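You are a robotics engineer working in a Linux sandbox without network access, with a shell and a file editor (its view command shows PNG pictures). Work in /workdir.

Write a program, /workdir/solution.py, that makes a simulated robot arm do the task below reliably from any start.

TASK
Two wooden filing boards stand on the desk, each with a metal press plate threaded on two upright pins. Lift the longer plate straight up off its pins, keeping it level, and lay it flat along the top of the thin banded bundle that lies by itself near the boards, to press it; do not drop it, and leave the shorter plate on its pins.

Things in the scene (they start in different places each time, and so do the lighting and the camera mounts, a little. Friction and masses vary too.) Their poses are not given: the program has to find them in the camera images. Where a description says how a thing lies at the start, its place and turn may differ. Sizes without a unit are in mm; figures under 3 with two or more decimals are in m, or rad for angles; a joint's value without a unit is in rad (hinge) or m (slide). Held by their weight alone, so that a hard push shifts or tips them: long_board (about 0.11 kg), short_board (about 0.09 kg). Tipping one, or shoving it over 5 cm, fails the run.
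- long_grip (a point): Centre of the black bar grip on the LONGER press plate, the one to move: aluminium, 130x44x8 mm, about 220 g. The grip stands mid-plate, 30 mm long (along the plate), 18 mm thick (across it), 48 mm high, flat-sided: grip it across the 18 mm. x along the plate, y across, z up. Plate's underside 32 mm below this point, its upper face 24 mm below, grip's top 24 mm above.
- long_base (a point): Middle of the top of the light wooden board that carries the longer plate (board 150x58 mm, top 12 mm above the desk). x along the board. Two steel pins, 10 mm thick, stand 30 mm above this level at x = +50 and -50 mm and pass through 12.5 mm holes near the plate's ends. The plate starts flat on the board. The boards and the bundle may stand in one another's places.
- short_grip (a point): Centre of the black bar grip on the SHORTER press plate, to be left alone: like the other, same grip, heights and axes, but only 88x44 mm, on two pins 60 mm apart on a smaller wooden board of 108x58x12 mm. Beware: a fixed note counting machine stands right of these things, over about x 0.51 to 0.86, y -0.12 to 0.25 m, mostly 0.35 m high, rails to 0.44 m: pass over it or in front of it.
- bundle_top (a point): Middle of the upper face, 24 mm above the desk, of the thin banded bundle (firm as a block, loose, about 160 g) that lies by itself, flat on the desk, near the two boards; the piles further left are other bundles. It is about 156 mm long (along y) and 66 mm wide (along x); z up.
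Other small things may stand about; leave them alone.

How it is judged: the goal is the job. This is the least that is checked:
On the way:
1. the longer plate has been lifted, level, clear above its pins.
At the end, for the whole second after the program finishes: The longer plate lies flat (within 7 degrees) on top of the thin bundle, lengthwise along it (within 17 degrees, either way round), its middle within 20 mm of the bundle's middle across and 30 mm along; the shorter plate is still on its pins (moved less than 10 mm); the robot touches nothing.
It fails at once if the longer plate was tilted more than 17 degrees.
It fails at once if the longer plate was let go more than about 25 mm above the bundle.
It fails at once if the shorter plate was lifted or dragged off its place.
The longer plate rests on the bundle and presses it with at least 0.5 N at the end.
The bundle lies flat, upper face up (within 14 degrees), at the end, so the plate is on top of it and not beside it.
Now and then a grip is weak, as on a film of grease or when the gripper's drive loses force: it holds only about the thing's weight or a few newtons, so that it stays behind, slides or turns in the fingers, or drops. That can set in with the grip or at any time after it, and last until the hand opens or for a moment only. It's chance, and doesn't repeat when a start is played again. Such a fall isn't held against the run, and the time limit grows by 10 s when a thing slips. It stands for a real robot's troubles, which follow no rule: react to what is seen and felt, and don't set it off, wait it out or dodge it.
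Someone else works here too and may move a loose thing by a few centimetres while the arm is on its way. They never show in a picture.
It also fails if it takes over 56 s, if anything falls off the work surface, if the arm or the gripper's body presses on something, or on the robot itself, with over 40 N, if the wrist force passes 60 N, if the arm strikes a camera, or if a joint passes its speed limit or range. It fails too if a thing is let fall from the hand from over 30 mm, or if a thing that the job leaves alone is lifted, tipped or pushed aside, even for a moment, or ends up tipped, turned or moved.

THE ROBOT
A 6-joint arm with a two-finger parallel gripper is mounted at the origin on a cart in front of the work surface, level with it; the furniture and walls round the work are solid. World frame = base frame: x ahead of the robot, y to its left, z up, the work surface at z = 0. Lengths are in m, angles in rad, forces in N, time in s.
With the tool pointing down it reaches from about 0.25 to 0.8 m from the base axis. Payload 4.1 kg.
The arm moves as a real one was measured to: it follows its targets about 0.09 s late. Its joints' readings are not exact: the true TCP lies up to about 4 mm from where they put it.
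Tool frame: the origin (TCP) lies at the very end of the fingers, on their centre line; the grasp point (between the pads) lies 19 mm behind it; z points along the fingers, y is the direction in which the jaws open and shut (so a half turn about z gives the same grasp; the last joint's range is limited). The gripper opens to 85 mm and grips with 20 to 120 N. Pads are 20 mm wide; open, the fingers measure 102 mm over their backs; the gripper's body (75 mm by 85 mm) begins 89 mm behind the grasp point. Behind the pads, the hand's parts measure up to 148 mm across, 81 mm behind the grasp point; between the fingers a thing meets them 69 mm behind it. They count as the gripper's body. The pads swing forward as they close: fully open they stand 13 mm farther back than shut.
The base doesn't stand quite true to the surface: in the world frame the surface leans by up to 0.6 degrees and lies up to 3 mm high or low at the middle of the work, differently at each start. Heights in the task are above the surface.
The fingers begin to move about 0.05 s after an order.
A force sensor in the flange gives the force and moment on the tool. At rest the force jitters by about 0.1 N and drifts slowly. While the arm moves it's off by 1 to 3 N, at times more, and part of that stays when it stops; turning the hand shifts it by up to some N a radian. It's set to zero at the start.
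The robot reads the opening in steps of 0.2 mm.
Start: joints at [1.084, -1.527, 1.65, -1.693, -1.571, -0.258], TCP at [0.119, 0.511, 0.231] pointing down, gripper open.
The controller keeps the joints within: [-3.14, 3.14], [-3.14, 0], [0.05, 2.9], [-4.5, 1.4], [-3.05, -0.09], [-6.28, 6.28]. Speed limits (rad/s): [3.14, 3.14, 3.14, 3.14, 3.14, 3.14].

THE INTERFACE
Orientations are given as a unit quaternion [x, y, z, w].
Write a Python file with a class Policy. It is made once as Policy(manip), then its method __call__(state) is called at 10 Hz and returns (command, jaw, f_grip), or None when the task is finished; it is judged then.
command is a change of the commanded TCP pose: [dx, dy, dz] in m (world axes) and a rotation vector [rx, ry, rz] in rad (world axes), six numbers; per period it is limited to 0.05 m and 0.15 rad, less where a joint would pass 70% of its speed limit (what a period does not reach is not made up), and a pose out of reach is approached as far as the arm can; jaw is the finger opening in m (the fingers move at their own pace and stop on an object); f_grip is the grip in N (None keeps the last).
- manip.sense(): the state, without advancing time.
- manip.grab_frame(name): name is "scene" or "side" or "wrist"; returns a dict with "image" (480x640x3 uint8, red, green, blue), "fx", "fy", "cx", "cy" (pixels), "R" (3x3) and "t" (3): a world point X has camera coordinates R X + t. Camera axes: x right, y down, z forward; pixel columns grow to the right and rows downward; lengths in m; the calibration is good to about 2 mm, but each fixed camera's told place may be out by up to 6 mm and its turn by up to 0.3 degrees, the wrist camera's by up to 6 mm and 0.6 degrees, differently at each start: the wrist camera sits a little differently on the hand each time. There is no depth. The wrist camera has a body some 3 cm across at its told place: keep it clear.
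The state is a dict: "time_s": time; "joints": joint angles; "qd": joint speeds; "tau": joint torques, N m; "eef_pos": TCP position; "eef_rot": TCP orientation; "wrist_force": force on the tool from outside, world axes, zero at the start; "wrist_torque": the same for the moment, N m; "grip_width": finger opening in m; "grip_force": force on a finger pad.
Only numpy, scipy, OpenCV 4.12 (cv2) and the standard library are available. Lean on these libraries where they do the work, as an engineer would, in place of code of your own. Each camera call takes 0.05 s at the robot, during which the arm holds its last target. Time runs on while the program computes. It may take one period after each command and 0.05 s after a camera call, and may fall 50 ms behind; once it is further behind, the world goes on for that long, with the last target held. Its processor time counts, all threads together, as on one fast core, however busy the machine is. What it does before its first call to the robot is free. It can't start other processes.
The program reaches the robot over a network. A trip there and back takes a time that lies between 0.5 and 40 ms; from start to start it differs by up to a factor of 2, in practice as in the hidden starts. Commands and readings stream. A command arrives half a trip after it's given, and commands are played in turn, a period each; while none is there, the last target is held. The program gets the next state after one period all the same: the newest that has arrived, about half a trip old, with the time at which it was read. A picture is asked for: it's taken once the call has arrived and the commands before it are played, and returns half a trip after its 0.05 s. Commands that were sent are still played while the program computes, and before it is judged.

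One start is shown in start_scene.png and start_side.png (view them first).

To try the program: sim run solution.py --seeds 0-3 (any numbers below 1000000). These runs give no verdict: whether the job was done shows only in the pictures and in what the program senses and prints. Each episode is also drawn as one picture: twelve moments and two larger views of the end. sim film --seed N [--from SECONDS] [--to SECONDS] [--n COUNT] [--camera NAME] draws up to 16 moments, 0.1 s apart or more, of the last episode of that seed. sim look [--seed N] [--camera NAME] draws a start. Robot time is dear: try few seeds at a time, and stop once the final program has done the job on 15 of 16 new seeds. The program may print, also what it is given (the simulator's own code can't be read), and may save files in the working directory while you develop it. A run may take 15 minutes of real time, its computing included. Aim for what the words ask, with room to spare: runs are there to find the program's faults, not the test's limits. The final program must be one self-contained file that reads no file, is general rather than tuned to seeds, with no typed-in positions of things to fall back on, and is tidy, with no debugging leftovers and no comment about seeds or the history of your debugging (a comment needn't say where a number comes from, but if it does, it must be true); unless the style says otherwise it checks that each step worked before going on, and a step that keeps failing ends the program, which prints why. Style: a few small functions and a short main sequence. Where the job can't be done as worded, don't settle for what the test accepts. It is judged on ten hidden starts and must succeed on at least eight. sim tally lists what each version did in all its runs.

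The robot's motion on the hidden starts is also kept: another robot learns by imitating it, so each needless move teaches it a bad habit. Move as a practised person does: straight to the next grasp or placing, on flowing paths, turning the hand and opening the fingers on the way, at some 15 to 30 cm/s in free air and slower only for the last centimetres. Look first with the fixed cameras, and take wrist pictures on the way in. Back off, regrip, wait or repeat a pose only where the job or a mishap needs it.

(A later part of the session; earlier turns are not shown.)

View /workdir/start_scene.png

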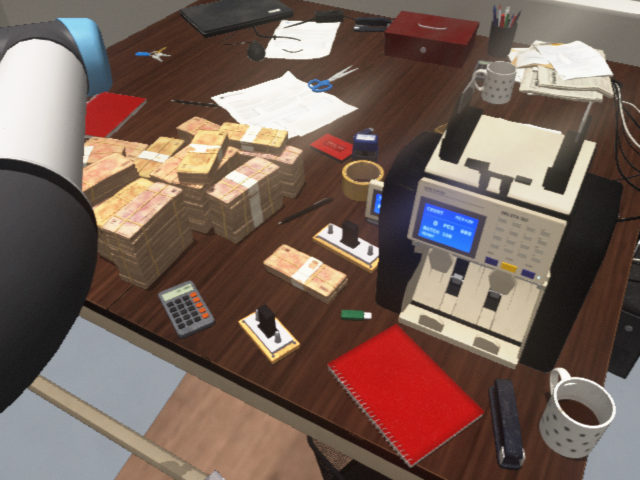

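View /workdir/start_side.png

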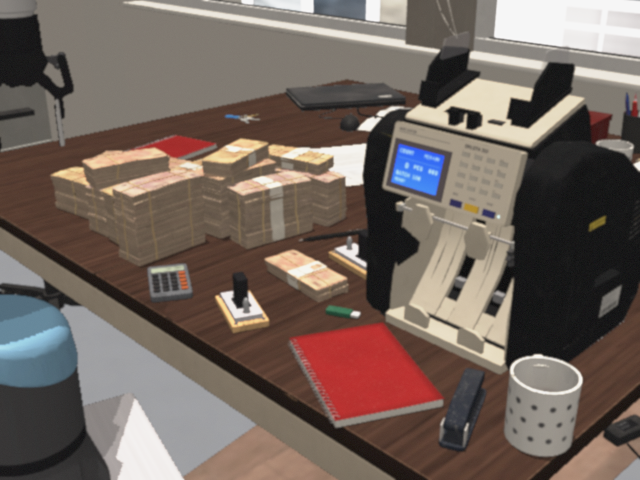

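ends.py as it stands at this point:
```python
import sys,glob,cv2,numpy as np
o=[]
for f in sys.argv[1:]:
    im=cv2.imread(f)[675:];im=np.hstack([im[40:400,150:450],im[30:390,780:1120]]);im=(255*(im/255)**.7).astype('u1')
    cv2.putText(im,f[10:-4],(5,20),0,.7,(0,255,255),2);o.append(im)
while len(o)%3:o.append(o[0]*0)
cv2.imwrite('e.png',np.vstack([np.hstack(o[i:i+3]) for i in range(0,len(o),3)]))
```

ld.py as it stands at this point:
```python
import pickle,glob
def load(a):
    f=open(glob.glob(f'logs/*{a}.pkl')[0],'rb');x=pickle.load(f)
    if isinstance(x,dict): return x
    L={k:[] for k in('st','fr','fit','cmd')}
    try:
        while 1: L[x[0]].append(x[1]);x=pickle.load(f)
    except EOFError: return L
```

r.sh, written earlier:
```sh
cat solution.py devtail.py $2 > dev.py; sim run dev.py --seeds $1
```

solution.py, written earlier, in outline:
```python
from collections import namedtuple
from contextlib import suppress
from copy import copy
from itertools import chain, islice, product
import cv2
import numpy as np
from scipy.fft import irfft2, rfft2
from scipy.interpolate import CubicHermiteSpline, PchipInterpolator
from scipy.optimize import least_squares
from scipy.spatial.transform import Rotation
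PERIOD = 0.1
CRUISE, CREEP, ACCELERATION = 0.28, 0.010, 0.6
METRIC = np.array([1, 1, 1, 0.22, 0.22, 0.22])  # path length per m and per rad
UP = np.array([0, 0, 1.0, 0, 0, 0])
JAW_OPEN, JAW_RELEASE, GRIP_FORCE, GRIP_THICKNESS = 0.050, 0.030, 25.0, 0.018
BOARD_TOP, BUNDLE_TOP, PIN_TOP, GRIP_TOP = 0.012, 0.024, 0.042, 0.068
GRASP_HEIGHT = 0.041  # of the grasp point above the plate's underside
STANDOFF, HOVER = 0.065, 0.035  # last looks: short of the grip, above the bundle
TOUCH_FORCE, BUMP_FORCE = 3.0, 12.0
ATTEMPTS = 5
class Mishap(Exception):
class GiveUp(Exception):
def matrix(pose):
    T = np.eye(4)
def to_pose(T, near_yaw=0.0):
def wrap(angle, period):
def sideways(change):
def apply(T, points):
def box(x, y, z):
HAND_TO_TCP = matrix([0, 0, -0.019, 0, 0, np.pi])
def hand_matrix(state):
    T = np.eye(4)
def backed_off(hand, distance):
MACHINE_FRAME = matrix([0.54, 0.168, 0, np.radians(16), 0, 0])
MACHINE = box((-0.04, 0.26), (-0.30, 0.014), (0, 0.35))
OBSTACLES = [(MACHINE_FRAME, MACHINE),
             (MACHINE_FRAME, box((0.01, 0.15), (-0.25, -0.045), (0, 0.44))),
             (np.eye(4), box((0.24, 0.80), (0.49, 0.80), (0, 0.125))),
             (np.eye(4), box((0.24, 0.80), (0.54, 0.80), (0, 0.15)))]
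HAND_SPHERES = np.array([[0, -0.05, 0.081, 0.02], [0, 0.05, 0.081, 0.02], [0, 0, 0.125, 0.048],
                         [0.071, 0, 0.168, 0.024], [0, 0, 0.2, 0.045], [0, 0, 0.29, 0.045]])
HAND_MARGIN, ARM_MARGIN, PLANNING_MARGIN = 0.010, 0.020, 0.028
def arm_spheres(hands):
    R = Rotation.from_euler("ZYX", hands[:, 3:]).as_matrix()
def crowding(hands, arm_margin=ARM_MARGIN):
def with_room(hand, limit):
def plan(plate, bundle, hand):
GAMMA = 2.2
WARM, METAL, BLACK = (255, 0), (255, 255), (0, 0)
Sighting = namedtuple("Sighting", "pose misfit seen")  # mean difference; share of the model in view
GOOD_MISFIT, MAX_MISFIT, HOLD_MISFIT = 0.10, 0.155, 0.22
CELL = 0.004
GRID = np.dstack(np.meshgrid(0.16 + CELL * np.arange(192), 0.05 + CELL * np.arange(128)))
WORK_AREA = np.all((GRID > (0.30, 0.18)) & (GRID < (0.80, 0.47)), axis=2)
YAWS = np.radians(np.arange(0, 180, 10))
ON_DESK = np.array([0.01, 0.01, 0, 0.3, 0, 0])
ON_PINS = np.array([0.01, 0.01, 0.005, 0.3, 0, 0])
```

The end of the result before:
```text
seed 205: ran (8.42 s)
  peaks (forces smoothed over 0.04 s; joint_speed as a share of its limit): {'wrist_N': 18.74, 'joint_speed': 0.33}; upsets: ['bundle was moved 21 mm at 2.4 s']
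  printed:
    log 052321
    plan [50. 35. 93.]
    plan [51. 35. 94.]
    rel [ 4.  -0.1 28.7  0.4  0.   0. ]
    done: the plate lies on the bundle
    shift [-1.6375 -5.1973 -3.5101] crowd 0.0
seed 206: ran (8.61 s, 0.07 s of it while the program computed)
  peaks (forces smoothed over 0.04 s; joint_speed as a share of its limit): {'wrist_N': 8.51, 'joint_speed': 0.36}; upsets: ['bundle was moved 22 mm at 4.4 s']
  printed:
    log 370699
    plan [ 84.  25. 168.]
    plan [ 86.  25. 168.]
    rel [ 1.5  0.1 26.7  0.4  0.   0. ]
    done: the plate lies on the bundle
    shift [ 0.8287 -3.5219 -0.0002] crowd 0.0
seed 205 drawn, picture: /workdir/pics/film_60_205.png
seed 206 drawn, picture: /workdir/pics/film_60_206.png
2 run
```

```bash
cd /workdir && python3 ends.py pics/film_60_20*.png && cp e.png e0.png; sim run solution.py --seeds 300-307
```

View /workdir/e0.png

```text
seed 300: ran (8.5 s, 0.06 s of it while the program computed)
  peaks (forces smoothed over 0.04 s; joint_speed as a share of its limit): {'wrist_N': 13.18, 'joint_speed': 0.18}; upsets: ['bundle was moved 15 mm at 1.8 s']
  printed:
    done: the plate lies on the bundle
seed 301: ran (9.59 s, 0.05 s of it while the program computed)
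  peaks (forces smoothed over 0.04 s; joint_speed as a share of its limit): {'wrist_N': 4.6, 'joint_speed': 0.47}; upsets: ['bundle was moved 23 mm at 1.8 s']
  printed:
    done: the plate lies on the bundle
seed 302: ran (7.47 s, 0.05 s of it while the program computed)
  peaks (forces smoothed over 0.04 s; joint_speed as a share of its limit): {'wrist_N': 10.82, 'joint_speed': 0.19}; upsets: ['bundle was moved 35 mm at 1.4 s']
  printed:
    done: the plate lies on the bundle
seed 303: ran (7.7 s, 0.05 s of it while the program computed)
  peaks (forces smoothed over 0.04 s; joint_speed as a share of its limit): {'wrist_N': 8.79, 'joint_speed': 0.28}
  printed:
    done: the plate lies on the bundle
seed 304: ran (7.51 s)
  peaks (forces smoothed over 0.04 s; joint_speed as a share of its limit): {'wrist_N': 3.75, 'joint_speed': 0.23}
  printed:
    done: the plate lies on the bundle
seed 305: ran (8.88 s, 0.06 s of it while the program computed)
  peaks (forces smoothed over 0.04 s; joint_speed as a share of its limit): {'wrist_N': 4.48, 'joint_speed': 0.45}; upsets: ['bundle was moved 32 mm at 1.6 s']
  printed:
    done: the plate lies on the bundle
seed 306: ran (8.33 s)
  peaks (forces smoothed over 0.04 s; joint_speed as a share of its limit): {'wrist_N': 14.22, 'joint_speed': 0.19}; upsets: ['bundle was moved 31 mm at 1.3 s']
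  printed:
    done: the plate lies on the bundle
seed 307: ran (7.92 s)
  peaks (forces smoothed over 0.04 s; joint_speed as a share of its limit): {'wrist_N': 11.12, 'joint_speed': 0.25}
  printed:
    done: the plate lies on the bundle
seed 300 drawn, picture: /workdir/pics/film_68_300.png
seed 301 drawn, picture: /workdir/pics/film_68_301.png
seed 302 drawn, picture: /workdir/pics/film_68_302.png
seed 303 drawn, picture: /workdir/pics/film_68_303.png
seed 304 drawn, picture: /workdir/pics/film_68_304.png
seed 305 drawn, picture: /workdir/pics/film_68_305.png
seed 306 drawn, picture: /workdir/pics/film_68_306.png
seed 307 drawn, picture: /workdir/pics/film_68_307.png
8 run
```

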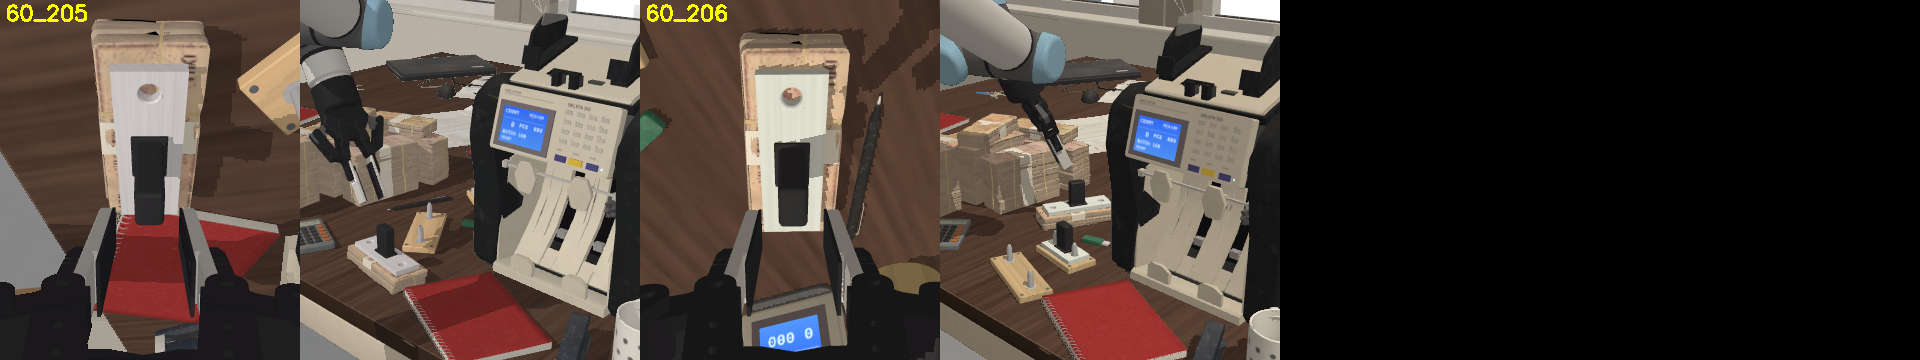

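```bash
cd /workdir && python3 ends.py pics/film_68_30*.png
```

View /workdir/e.png

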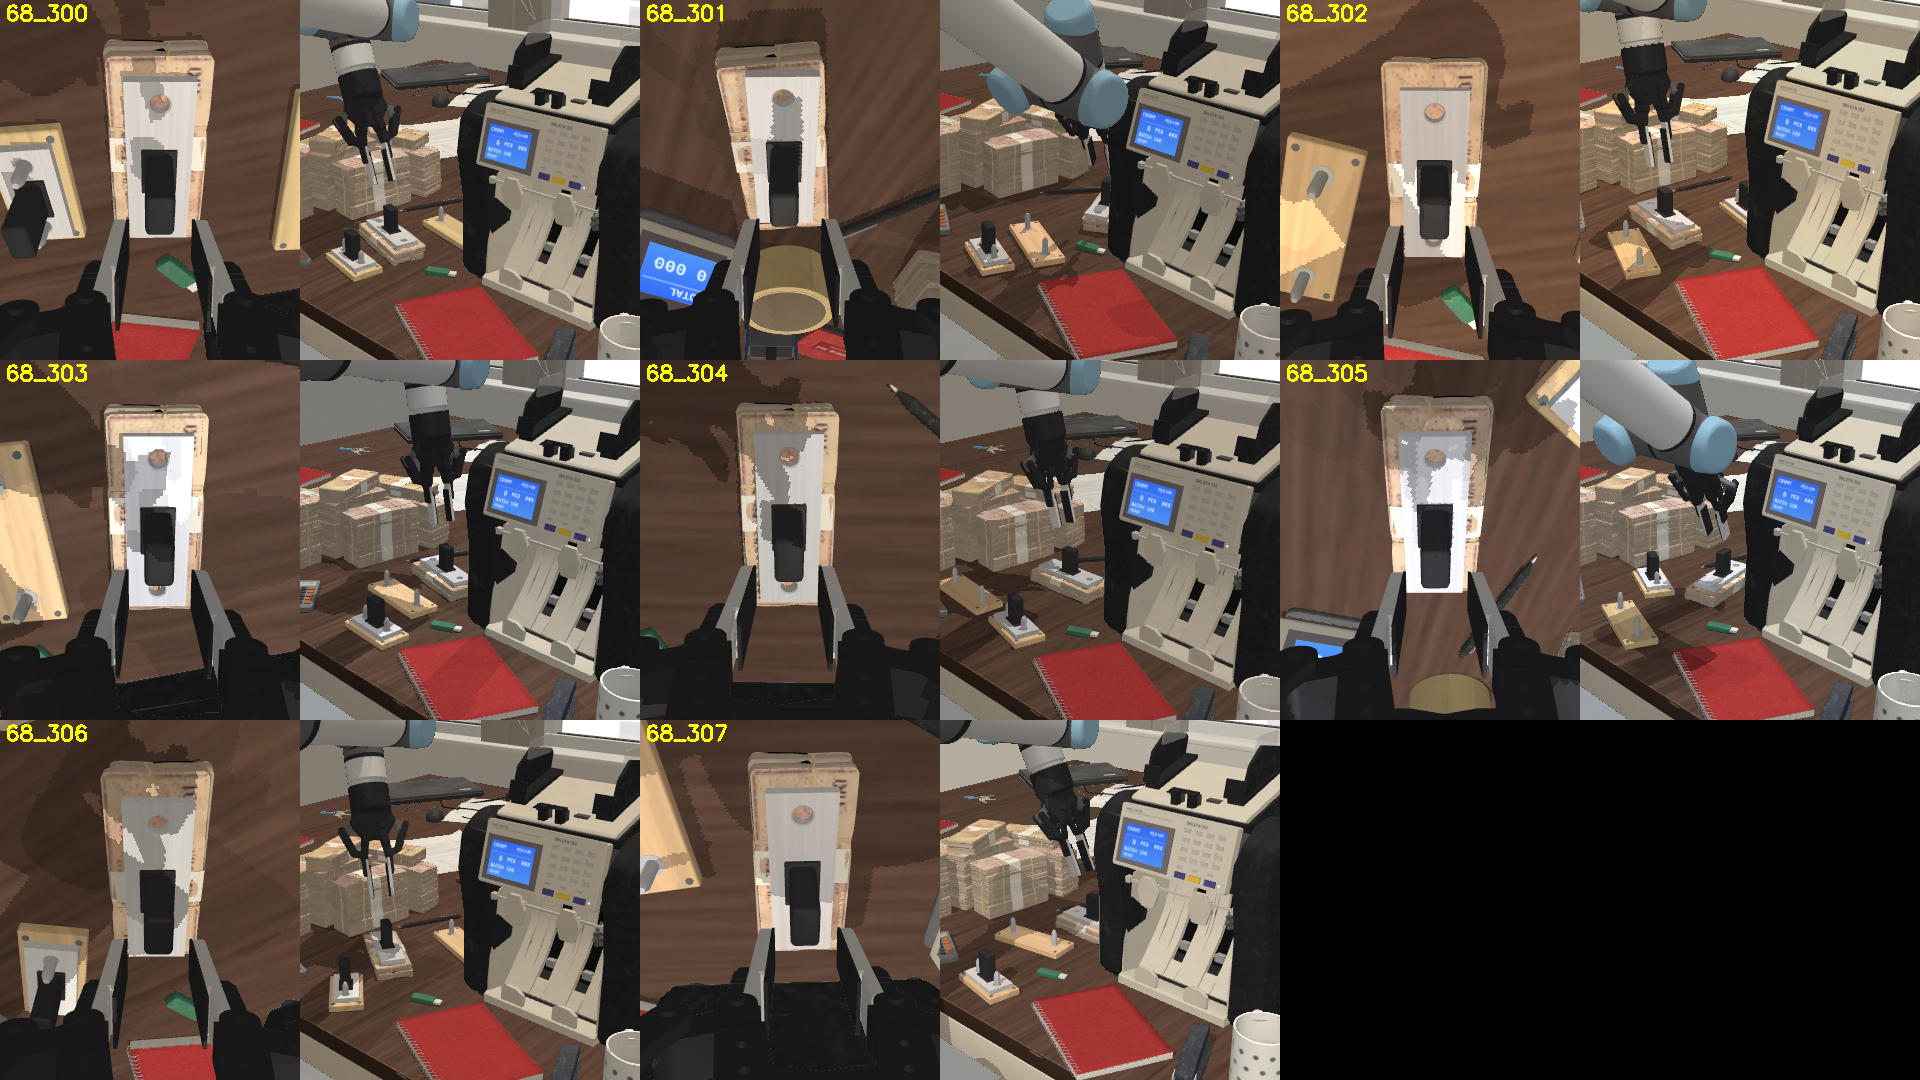

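```bash
cd /workdir && sim run solution.py --seeds 308-315 | tee b2.txt; python3 ends.py $(grep -o '/workdir/pics/film.*png' b2.txt | sed 's#/workdir/##')
```

View /workdir/e.png

```text
seed 308: ran (8.7 s, 0.05 s of it while the program computed)
  peaks (forces smoothed over 0.04 s; joint_speed as a share of its limit): {'wrist_N': 9.38, 'joint_speed': 0.32}; upsets: ['bundle was moved 21 mm at 3.0 s']
  printed:
    done: the plate lies on the bundle
seed 309: ran (8.12 s)
  peaks (forces smoothed over 0.04 s; joint_speed as a share of its limit): {'wrist_N': 9.29, 'joint_speed': 0.3}
  printed:
    done: the plate lies on the bundle
seed 310: ran (8.78 s, 0.05 s of it while the program computed)
  peaks (forces smoothed over 0.04 s; joint_speed as a share of its limit): {'wrist_N': 20.35, 'joint_speed': 0.33}
  printed:
    done: the plate lies on the bundle
seed 311: ran (9.35 s)
  peaks (forces smoothed over 0.04 s; joint_speed as a share of its limit): {'wrist_N': 10.44, 'joint_speed': 0.26}
  printed:
    done: the plate lies on the bundle
seed 312: ran (9.14 s)
  peaks (forces smoothed over 0.04 s; joint_speed as a share of its limit): {'wrist_N': 4.7, 'joint_speed': 0.46}; upsets: ['bundle was moved 31 mm at 1.8 s']
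  printed:
    done: the plate lies on the bundle
seed 313: ran (9.14 s)
  peaks (forces smoothed over 0.04 s; joint_speed as a share of its limit): {'wrist_N': 12.03, 'joint_speed': 0.32}; upsets: ['bundle was moved 16 mm at 1.1 s']
  printed:
    done: the plate lies on the bundle
seed 314: ran (8.64 s)
  peaks (forces smoothed over 0.04 s; joint_speed as a share of its limit): {'wrist_N': 15.73, 'joint_speed': 0.21}; upsets: ['bundle was moved 18 mm at 1.5 s']
  printed:
    the plate has shifted in the fingers
    done: the plate lies on the bundle
seed 315: ran (9.1 s, 0.06 s of it while the program computed)
  peaks (forces smoothed over 0.04 s; joint_speed as a share of its limit): {'wrist_N': 15.77, 'joint_speed': 0.33}
  printed:
    done: the plate lies on the bundle
seed 308 drawn, picture: /workdir/pics/film_76_308.png
seed 309 drawn, picture: /workdir/pics/film_76_309.png
seed 310 drawn, picture: /workdir/pics/film_76_310.png
seed 311 drawn, picture: /workdir/pics/film_76_311.png
seed 312 drawn, picture: /workdir/pics/film_76_312.png
seed 313 drawn, picture: /workdir/pics/film_76_313.png
seed 314 drawn, picture: /workdir/pics/film_76_314.png
seed 315 drawn, picture: /workdir/pics/film_76_315.png
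8 run
```

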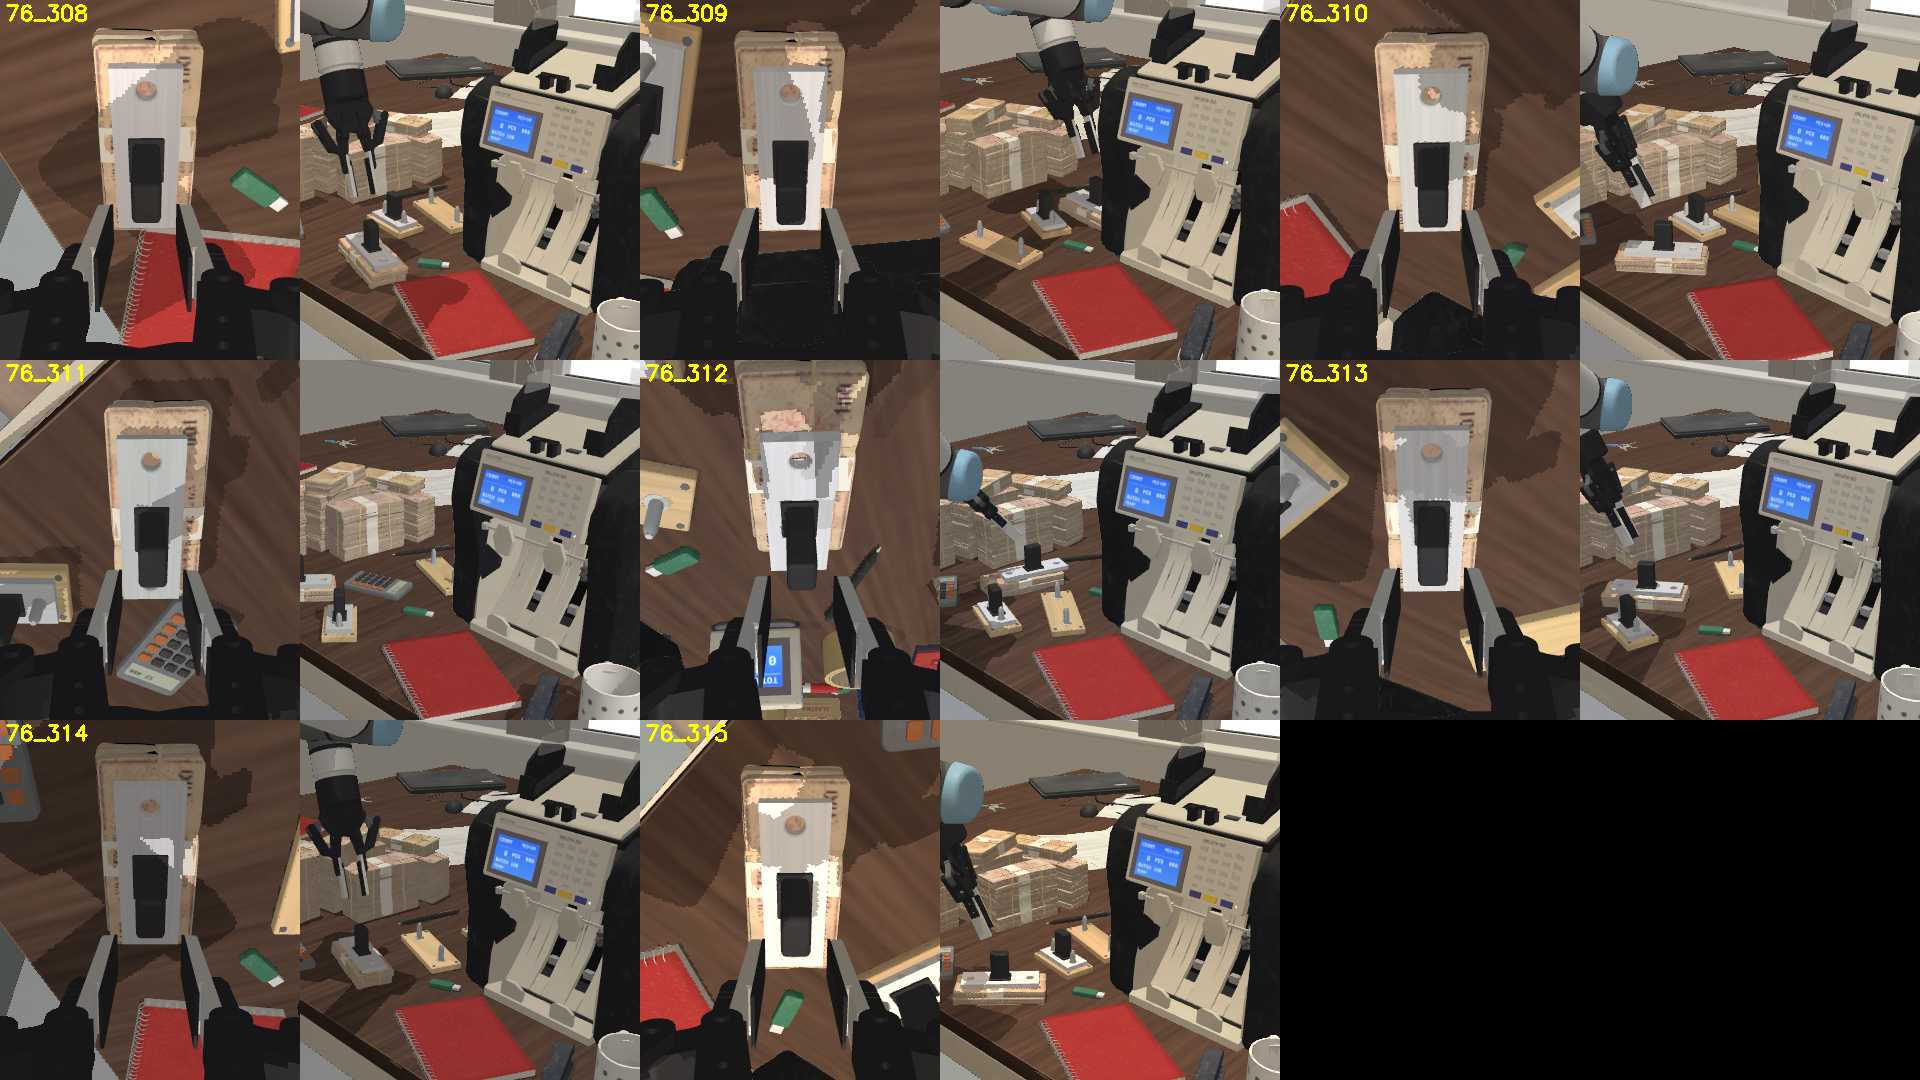

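```bash
cd /workdir && sh r.sh 312 | tee r.txt; python3 show.py $(grep -o 'log [0-9]*' r.txt | cut -c5-)
```

View /workdir/w.png

```text
seed 312: ran (9.14 s)
  peaks (forces smoothed over 0.04 s; joint_speed as a share of its limit): {'wrist_N': 4.7, 'joint_speed': 0.46}; upsets: ['bundle was moved 31 mm at 1.8 s']
  printed:
    log 988592
    plan [ 69.  40. 175.]
    plan [ 71.  40. 175.]
    rel [-4.2  0.3 32.5  0.4  0.   0. ]
    done: the plate lies on the bundle
    shift [ 5.3299 -0.4692 -1.7735] crowd 0.0
seed 312 drawn, picture: /workdir/pics/film_77_312.png
1 run
== 988592
1 t=0.0 L [0.4926 0.2624 0.0076 1.2025 0.     0.    ] mis 0.050 seen 0.81 
1 t=0.0 B [0.5168 0.4051 0.     3.0575 0.     0.    ] mis 0.055 seen 1.03 
1 t=0.0 B [0.5163 0.4047 0.     3.0617 0.     0.    ] mis 0.054 seen 1.02 
1 t=0.0 S [0.3821 0.3042 0.012  1.4481 0.     0.    ] mis 0.047 seen 0.76 
2 t=1.6 L [0.4948 0.2554 0.0035 1.2402 0.     0.    ] mis 0.046 seen 0.73 
2 t=1.6 L [0.4951 0.2548 0.0021 1.2378 0.     0.    ] mis 0.045 seen 0.79 
2 t=1.6 B [0.5199 0.4076 0.     3.0823 0.     0.    ] mis 0.045 seen 0.16 
3 t=2.4 L [0.4915 0.2554 0.0076 1.2328 0.     0.    ] mis 0.026 seen 0.83 
4 t=3.9 P [ 0.4915  0.2557  0.0439  1.2327 -0.0002  0.    ] mis 0.064 seen 0.49 d [-0.0294  0.1837  0.      0.      0.      0.    ]
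4 t=3.9 B [ 0.5163  0.4047 -0.0044  3.0617  0.      0.    ] mis 1.000 seen 0.00 
4 t=3.9 B [ 0.5194  0.3322 -0.0044  1.2385  0.      0.    ] mis 0.237 seen 0.15 
4 t=3.9 B [ 0.5206  0.3593 -0.0044  1.3244  0.      0.    ] mis 0.239 seen 0.08 
5 t=5.8 P [ 0.5151  0.4036  0.0584  3.0513 -0.0007  0.0003] mis 0.099 seen 0.49 d [-0.9562 -0.1631  0.      0.      0.      0.    ]
5 t=5.8 P [0.5048 0.4036 0.0668 3.0513 0.0658 0.0003] mis 0.156 seen 0.66 d [-11.2853  -0.1452   8.3357   0.      66.5106   0.    ]
5 t=5.8 B [ 0.5141  0.4038 -0.0044  3.0803  0.      0.    ] mis 0.134 seen 0.49 
5 t=5.8 B [ 0.4893  0.4054 -0.0044  3.0801  0.      0.    ] mis 0.134 seen 0.39 
5 t=5.8 B [ 0.4556  0.4074 -0.0044  3.0707  0.      0.    ] mis 0.135 seen 0.21 
6 t=7.8 P [ 0.5033  0.4046  0.0281  3.0876 -0.0569  0.0158] mis 0.084 seen 0.78 d [-10.8623   0.7784   8.5606   7.2827 -57.1793  15.9822]
6 t=7.8 P [ 0.5034  0.4046  0.0281  3.0872 -0.0569  0.0135] mis 0.082 seen 0.72 d [ 0.1192  0.0405 -0.0652 -0.4265  0.0762 -2.344 ]
6 t=7.8 B [ 0.5024  0.4049 -0.0044  3.0759  0.      0.    ] mis 0.111 seen 0.53 
6 t=7.8 B [ 0.4992  0.4052 -0.0044  3.0796  0.      0.    ] mis 0.134 seen 0.52 
6 t=7.8 B [ 0.4932  0.4056 -0.0044 -0.0564  0.      0.    ] mis 0.134 seen 0.50 
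6 t=7.8 B [ 0.5116  0.3175 -0.0044  1.4349  0.      0.    ] mis 0.286 seen 0.89 
6 t=7.8 B [ 0.5097  0.3036 -0.0044  1.3909  0.      0.    ] mis 0.273 seen 1.00 
6 t=7.8 B [ 0.5085  0.2926 -0.0044  1.3394  0.      0.    ] mis 0.271 seen 1.03
```

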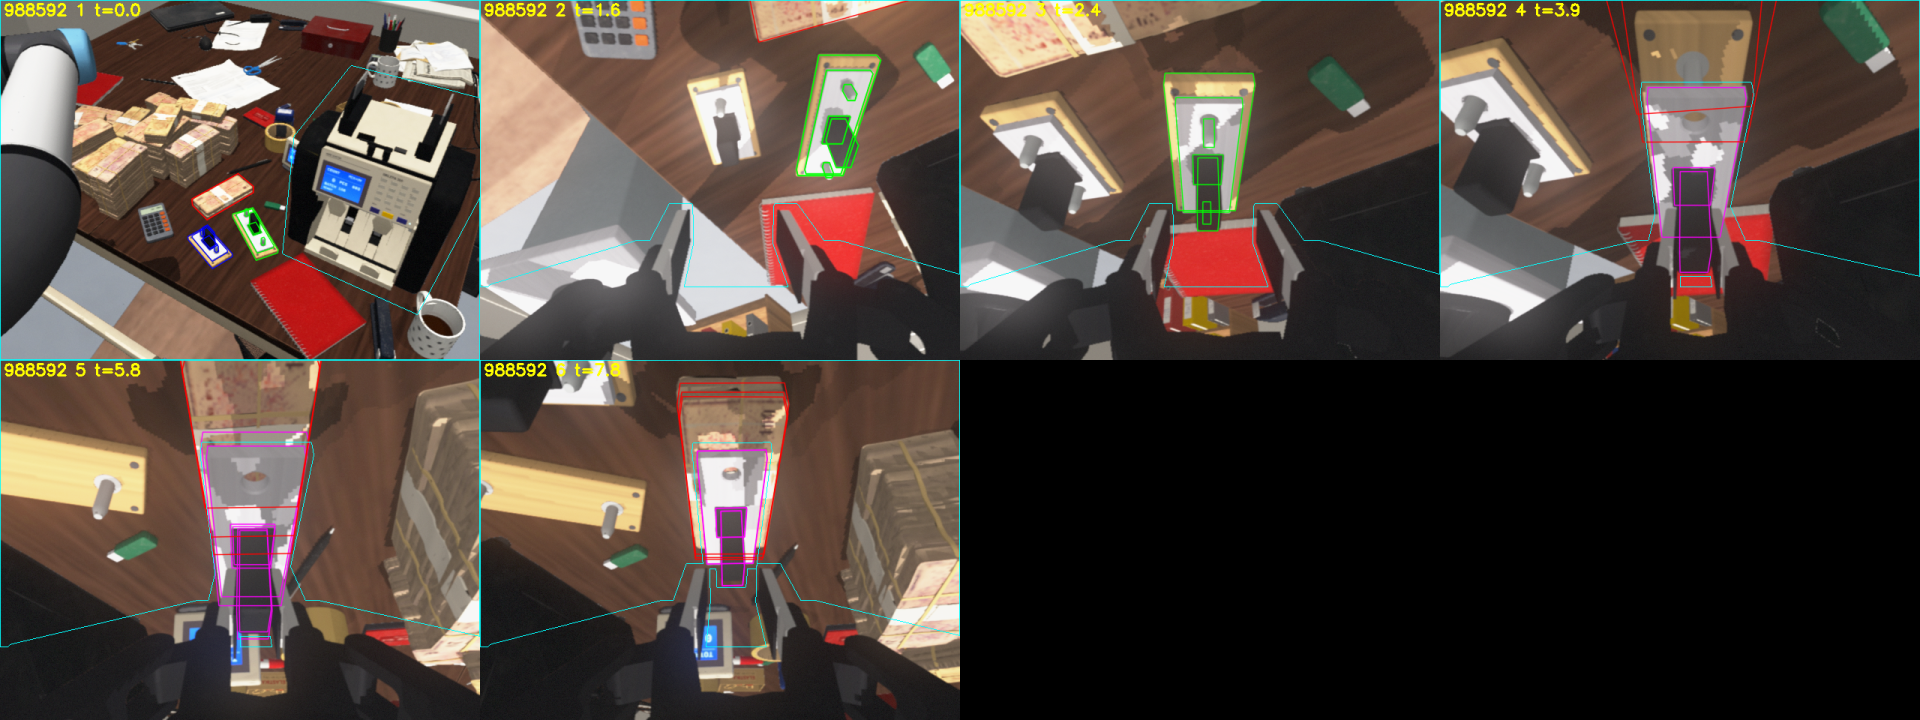

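```bash
cd /workdir && python3 - <<'E'
from ld import load
from solution import *
L=load('988592');P=[f for f in L['fit'] if f[0]==6][0][2];im=L['fr'][6][1]['image'][...,::-1].copy()
o=[]
for x in (0.495,0.488,0.481):
    a=im.copy();c=project(P@matrix([x,.405,-.0044,3.078,0,0]),box(.156,.066,(0,.024)))
    cv2.polylines(a,[cv2.convexHull(np.int32(c*16))],True,(0,255,0),1,cv2.LINE_AA,4)
    a=cv2.resize(a[0:320,230:450],None,fx=2,fy=2);cv2.putText(a,'offset %.0f mm'%((.5141-x)*1e3),(5,630),0,.8,(0,255,255),2);o.append(a)
cv2.imwrite('g.png',np.hstack(o))
E
python3 -m pyflakes solution.py 2>&1 | head -3; grep -nEi 'seed|debug|todo|open\(|pickle' solution.py; wc -l solution.py; sim tally | tail -5
```

View /workdir/g.png

```text
755 solution.py
version 15, dev.py: 3 runs, on seeds 103,105,107; peak wrist force 14 N, highest fall 0 mm, largest shift of a thing to be left alone 0 mm
version 16, solution.py: 8 runs, on seeds 200-207; peak wrist force 32 N, highest fall 0 mm, largest shift of a thing to be left alone 0 mm
version 17, dev.py: 2 runs, on seeds 205-206; peak wrist force 48 N, highest fall 0 mm, largest shift of a thing to be left alone 0 mm
version 18, dev.py: 3 runs, on seeds 205-206,312; peak wrist force 19 N, highest fall 0 mm, largest shift of a thing to be left alone 0 mm
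version 19, solution.py as it stands: 16 runs, on seeds 300-315; peak wrist force 20 N, highest fall 0 mm, largest shift of a thing to be left alone 0 mm
```

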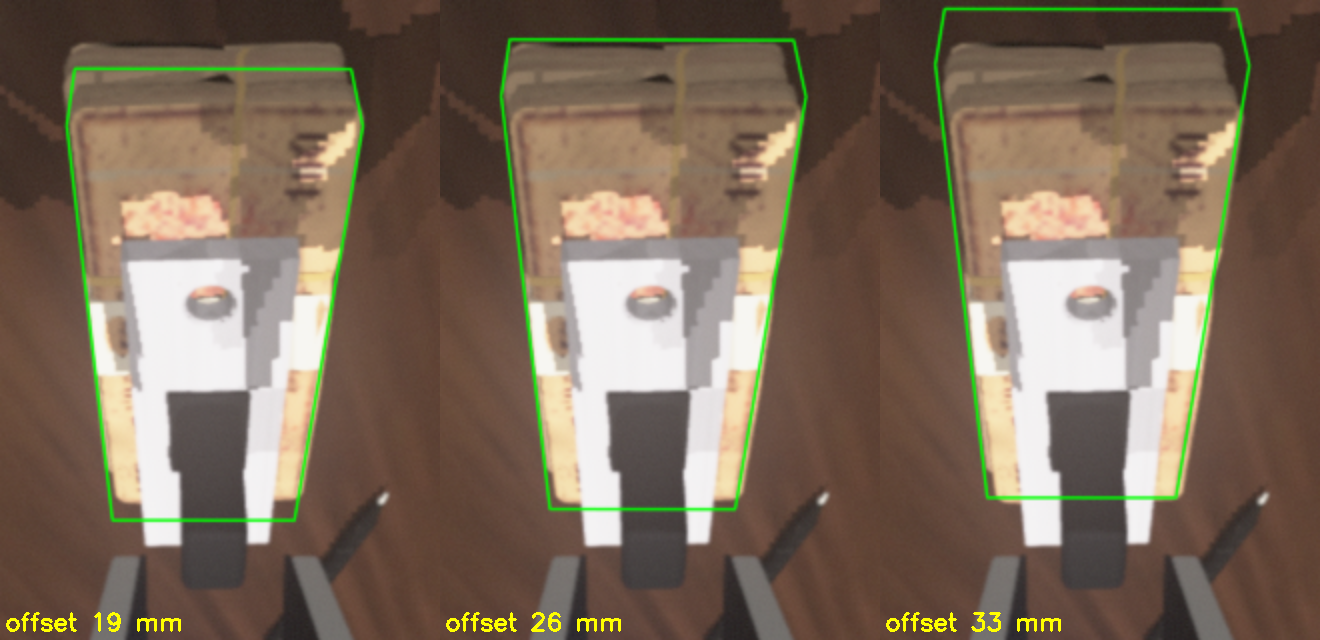

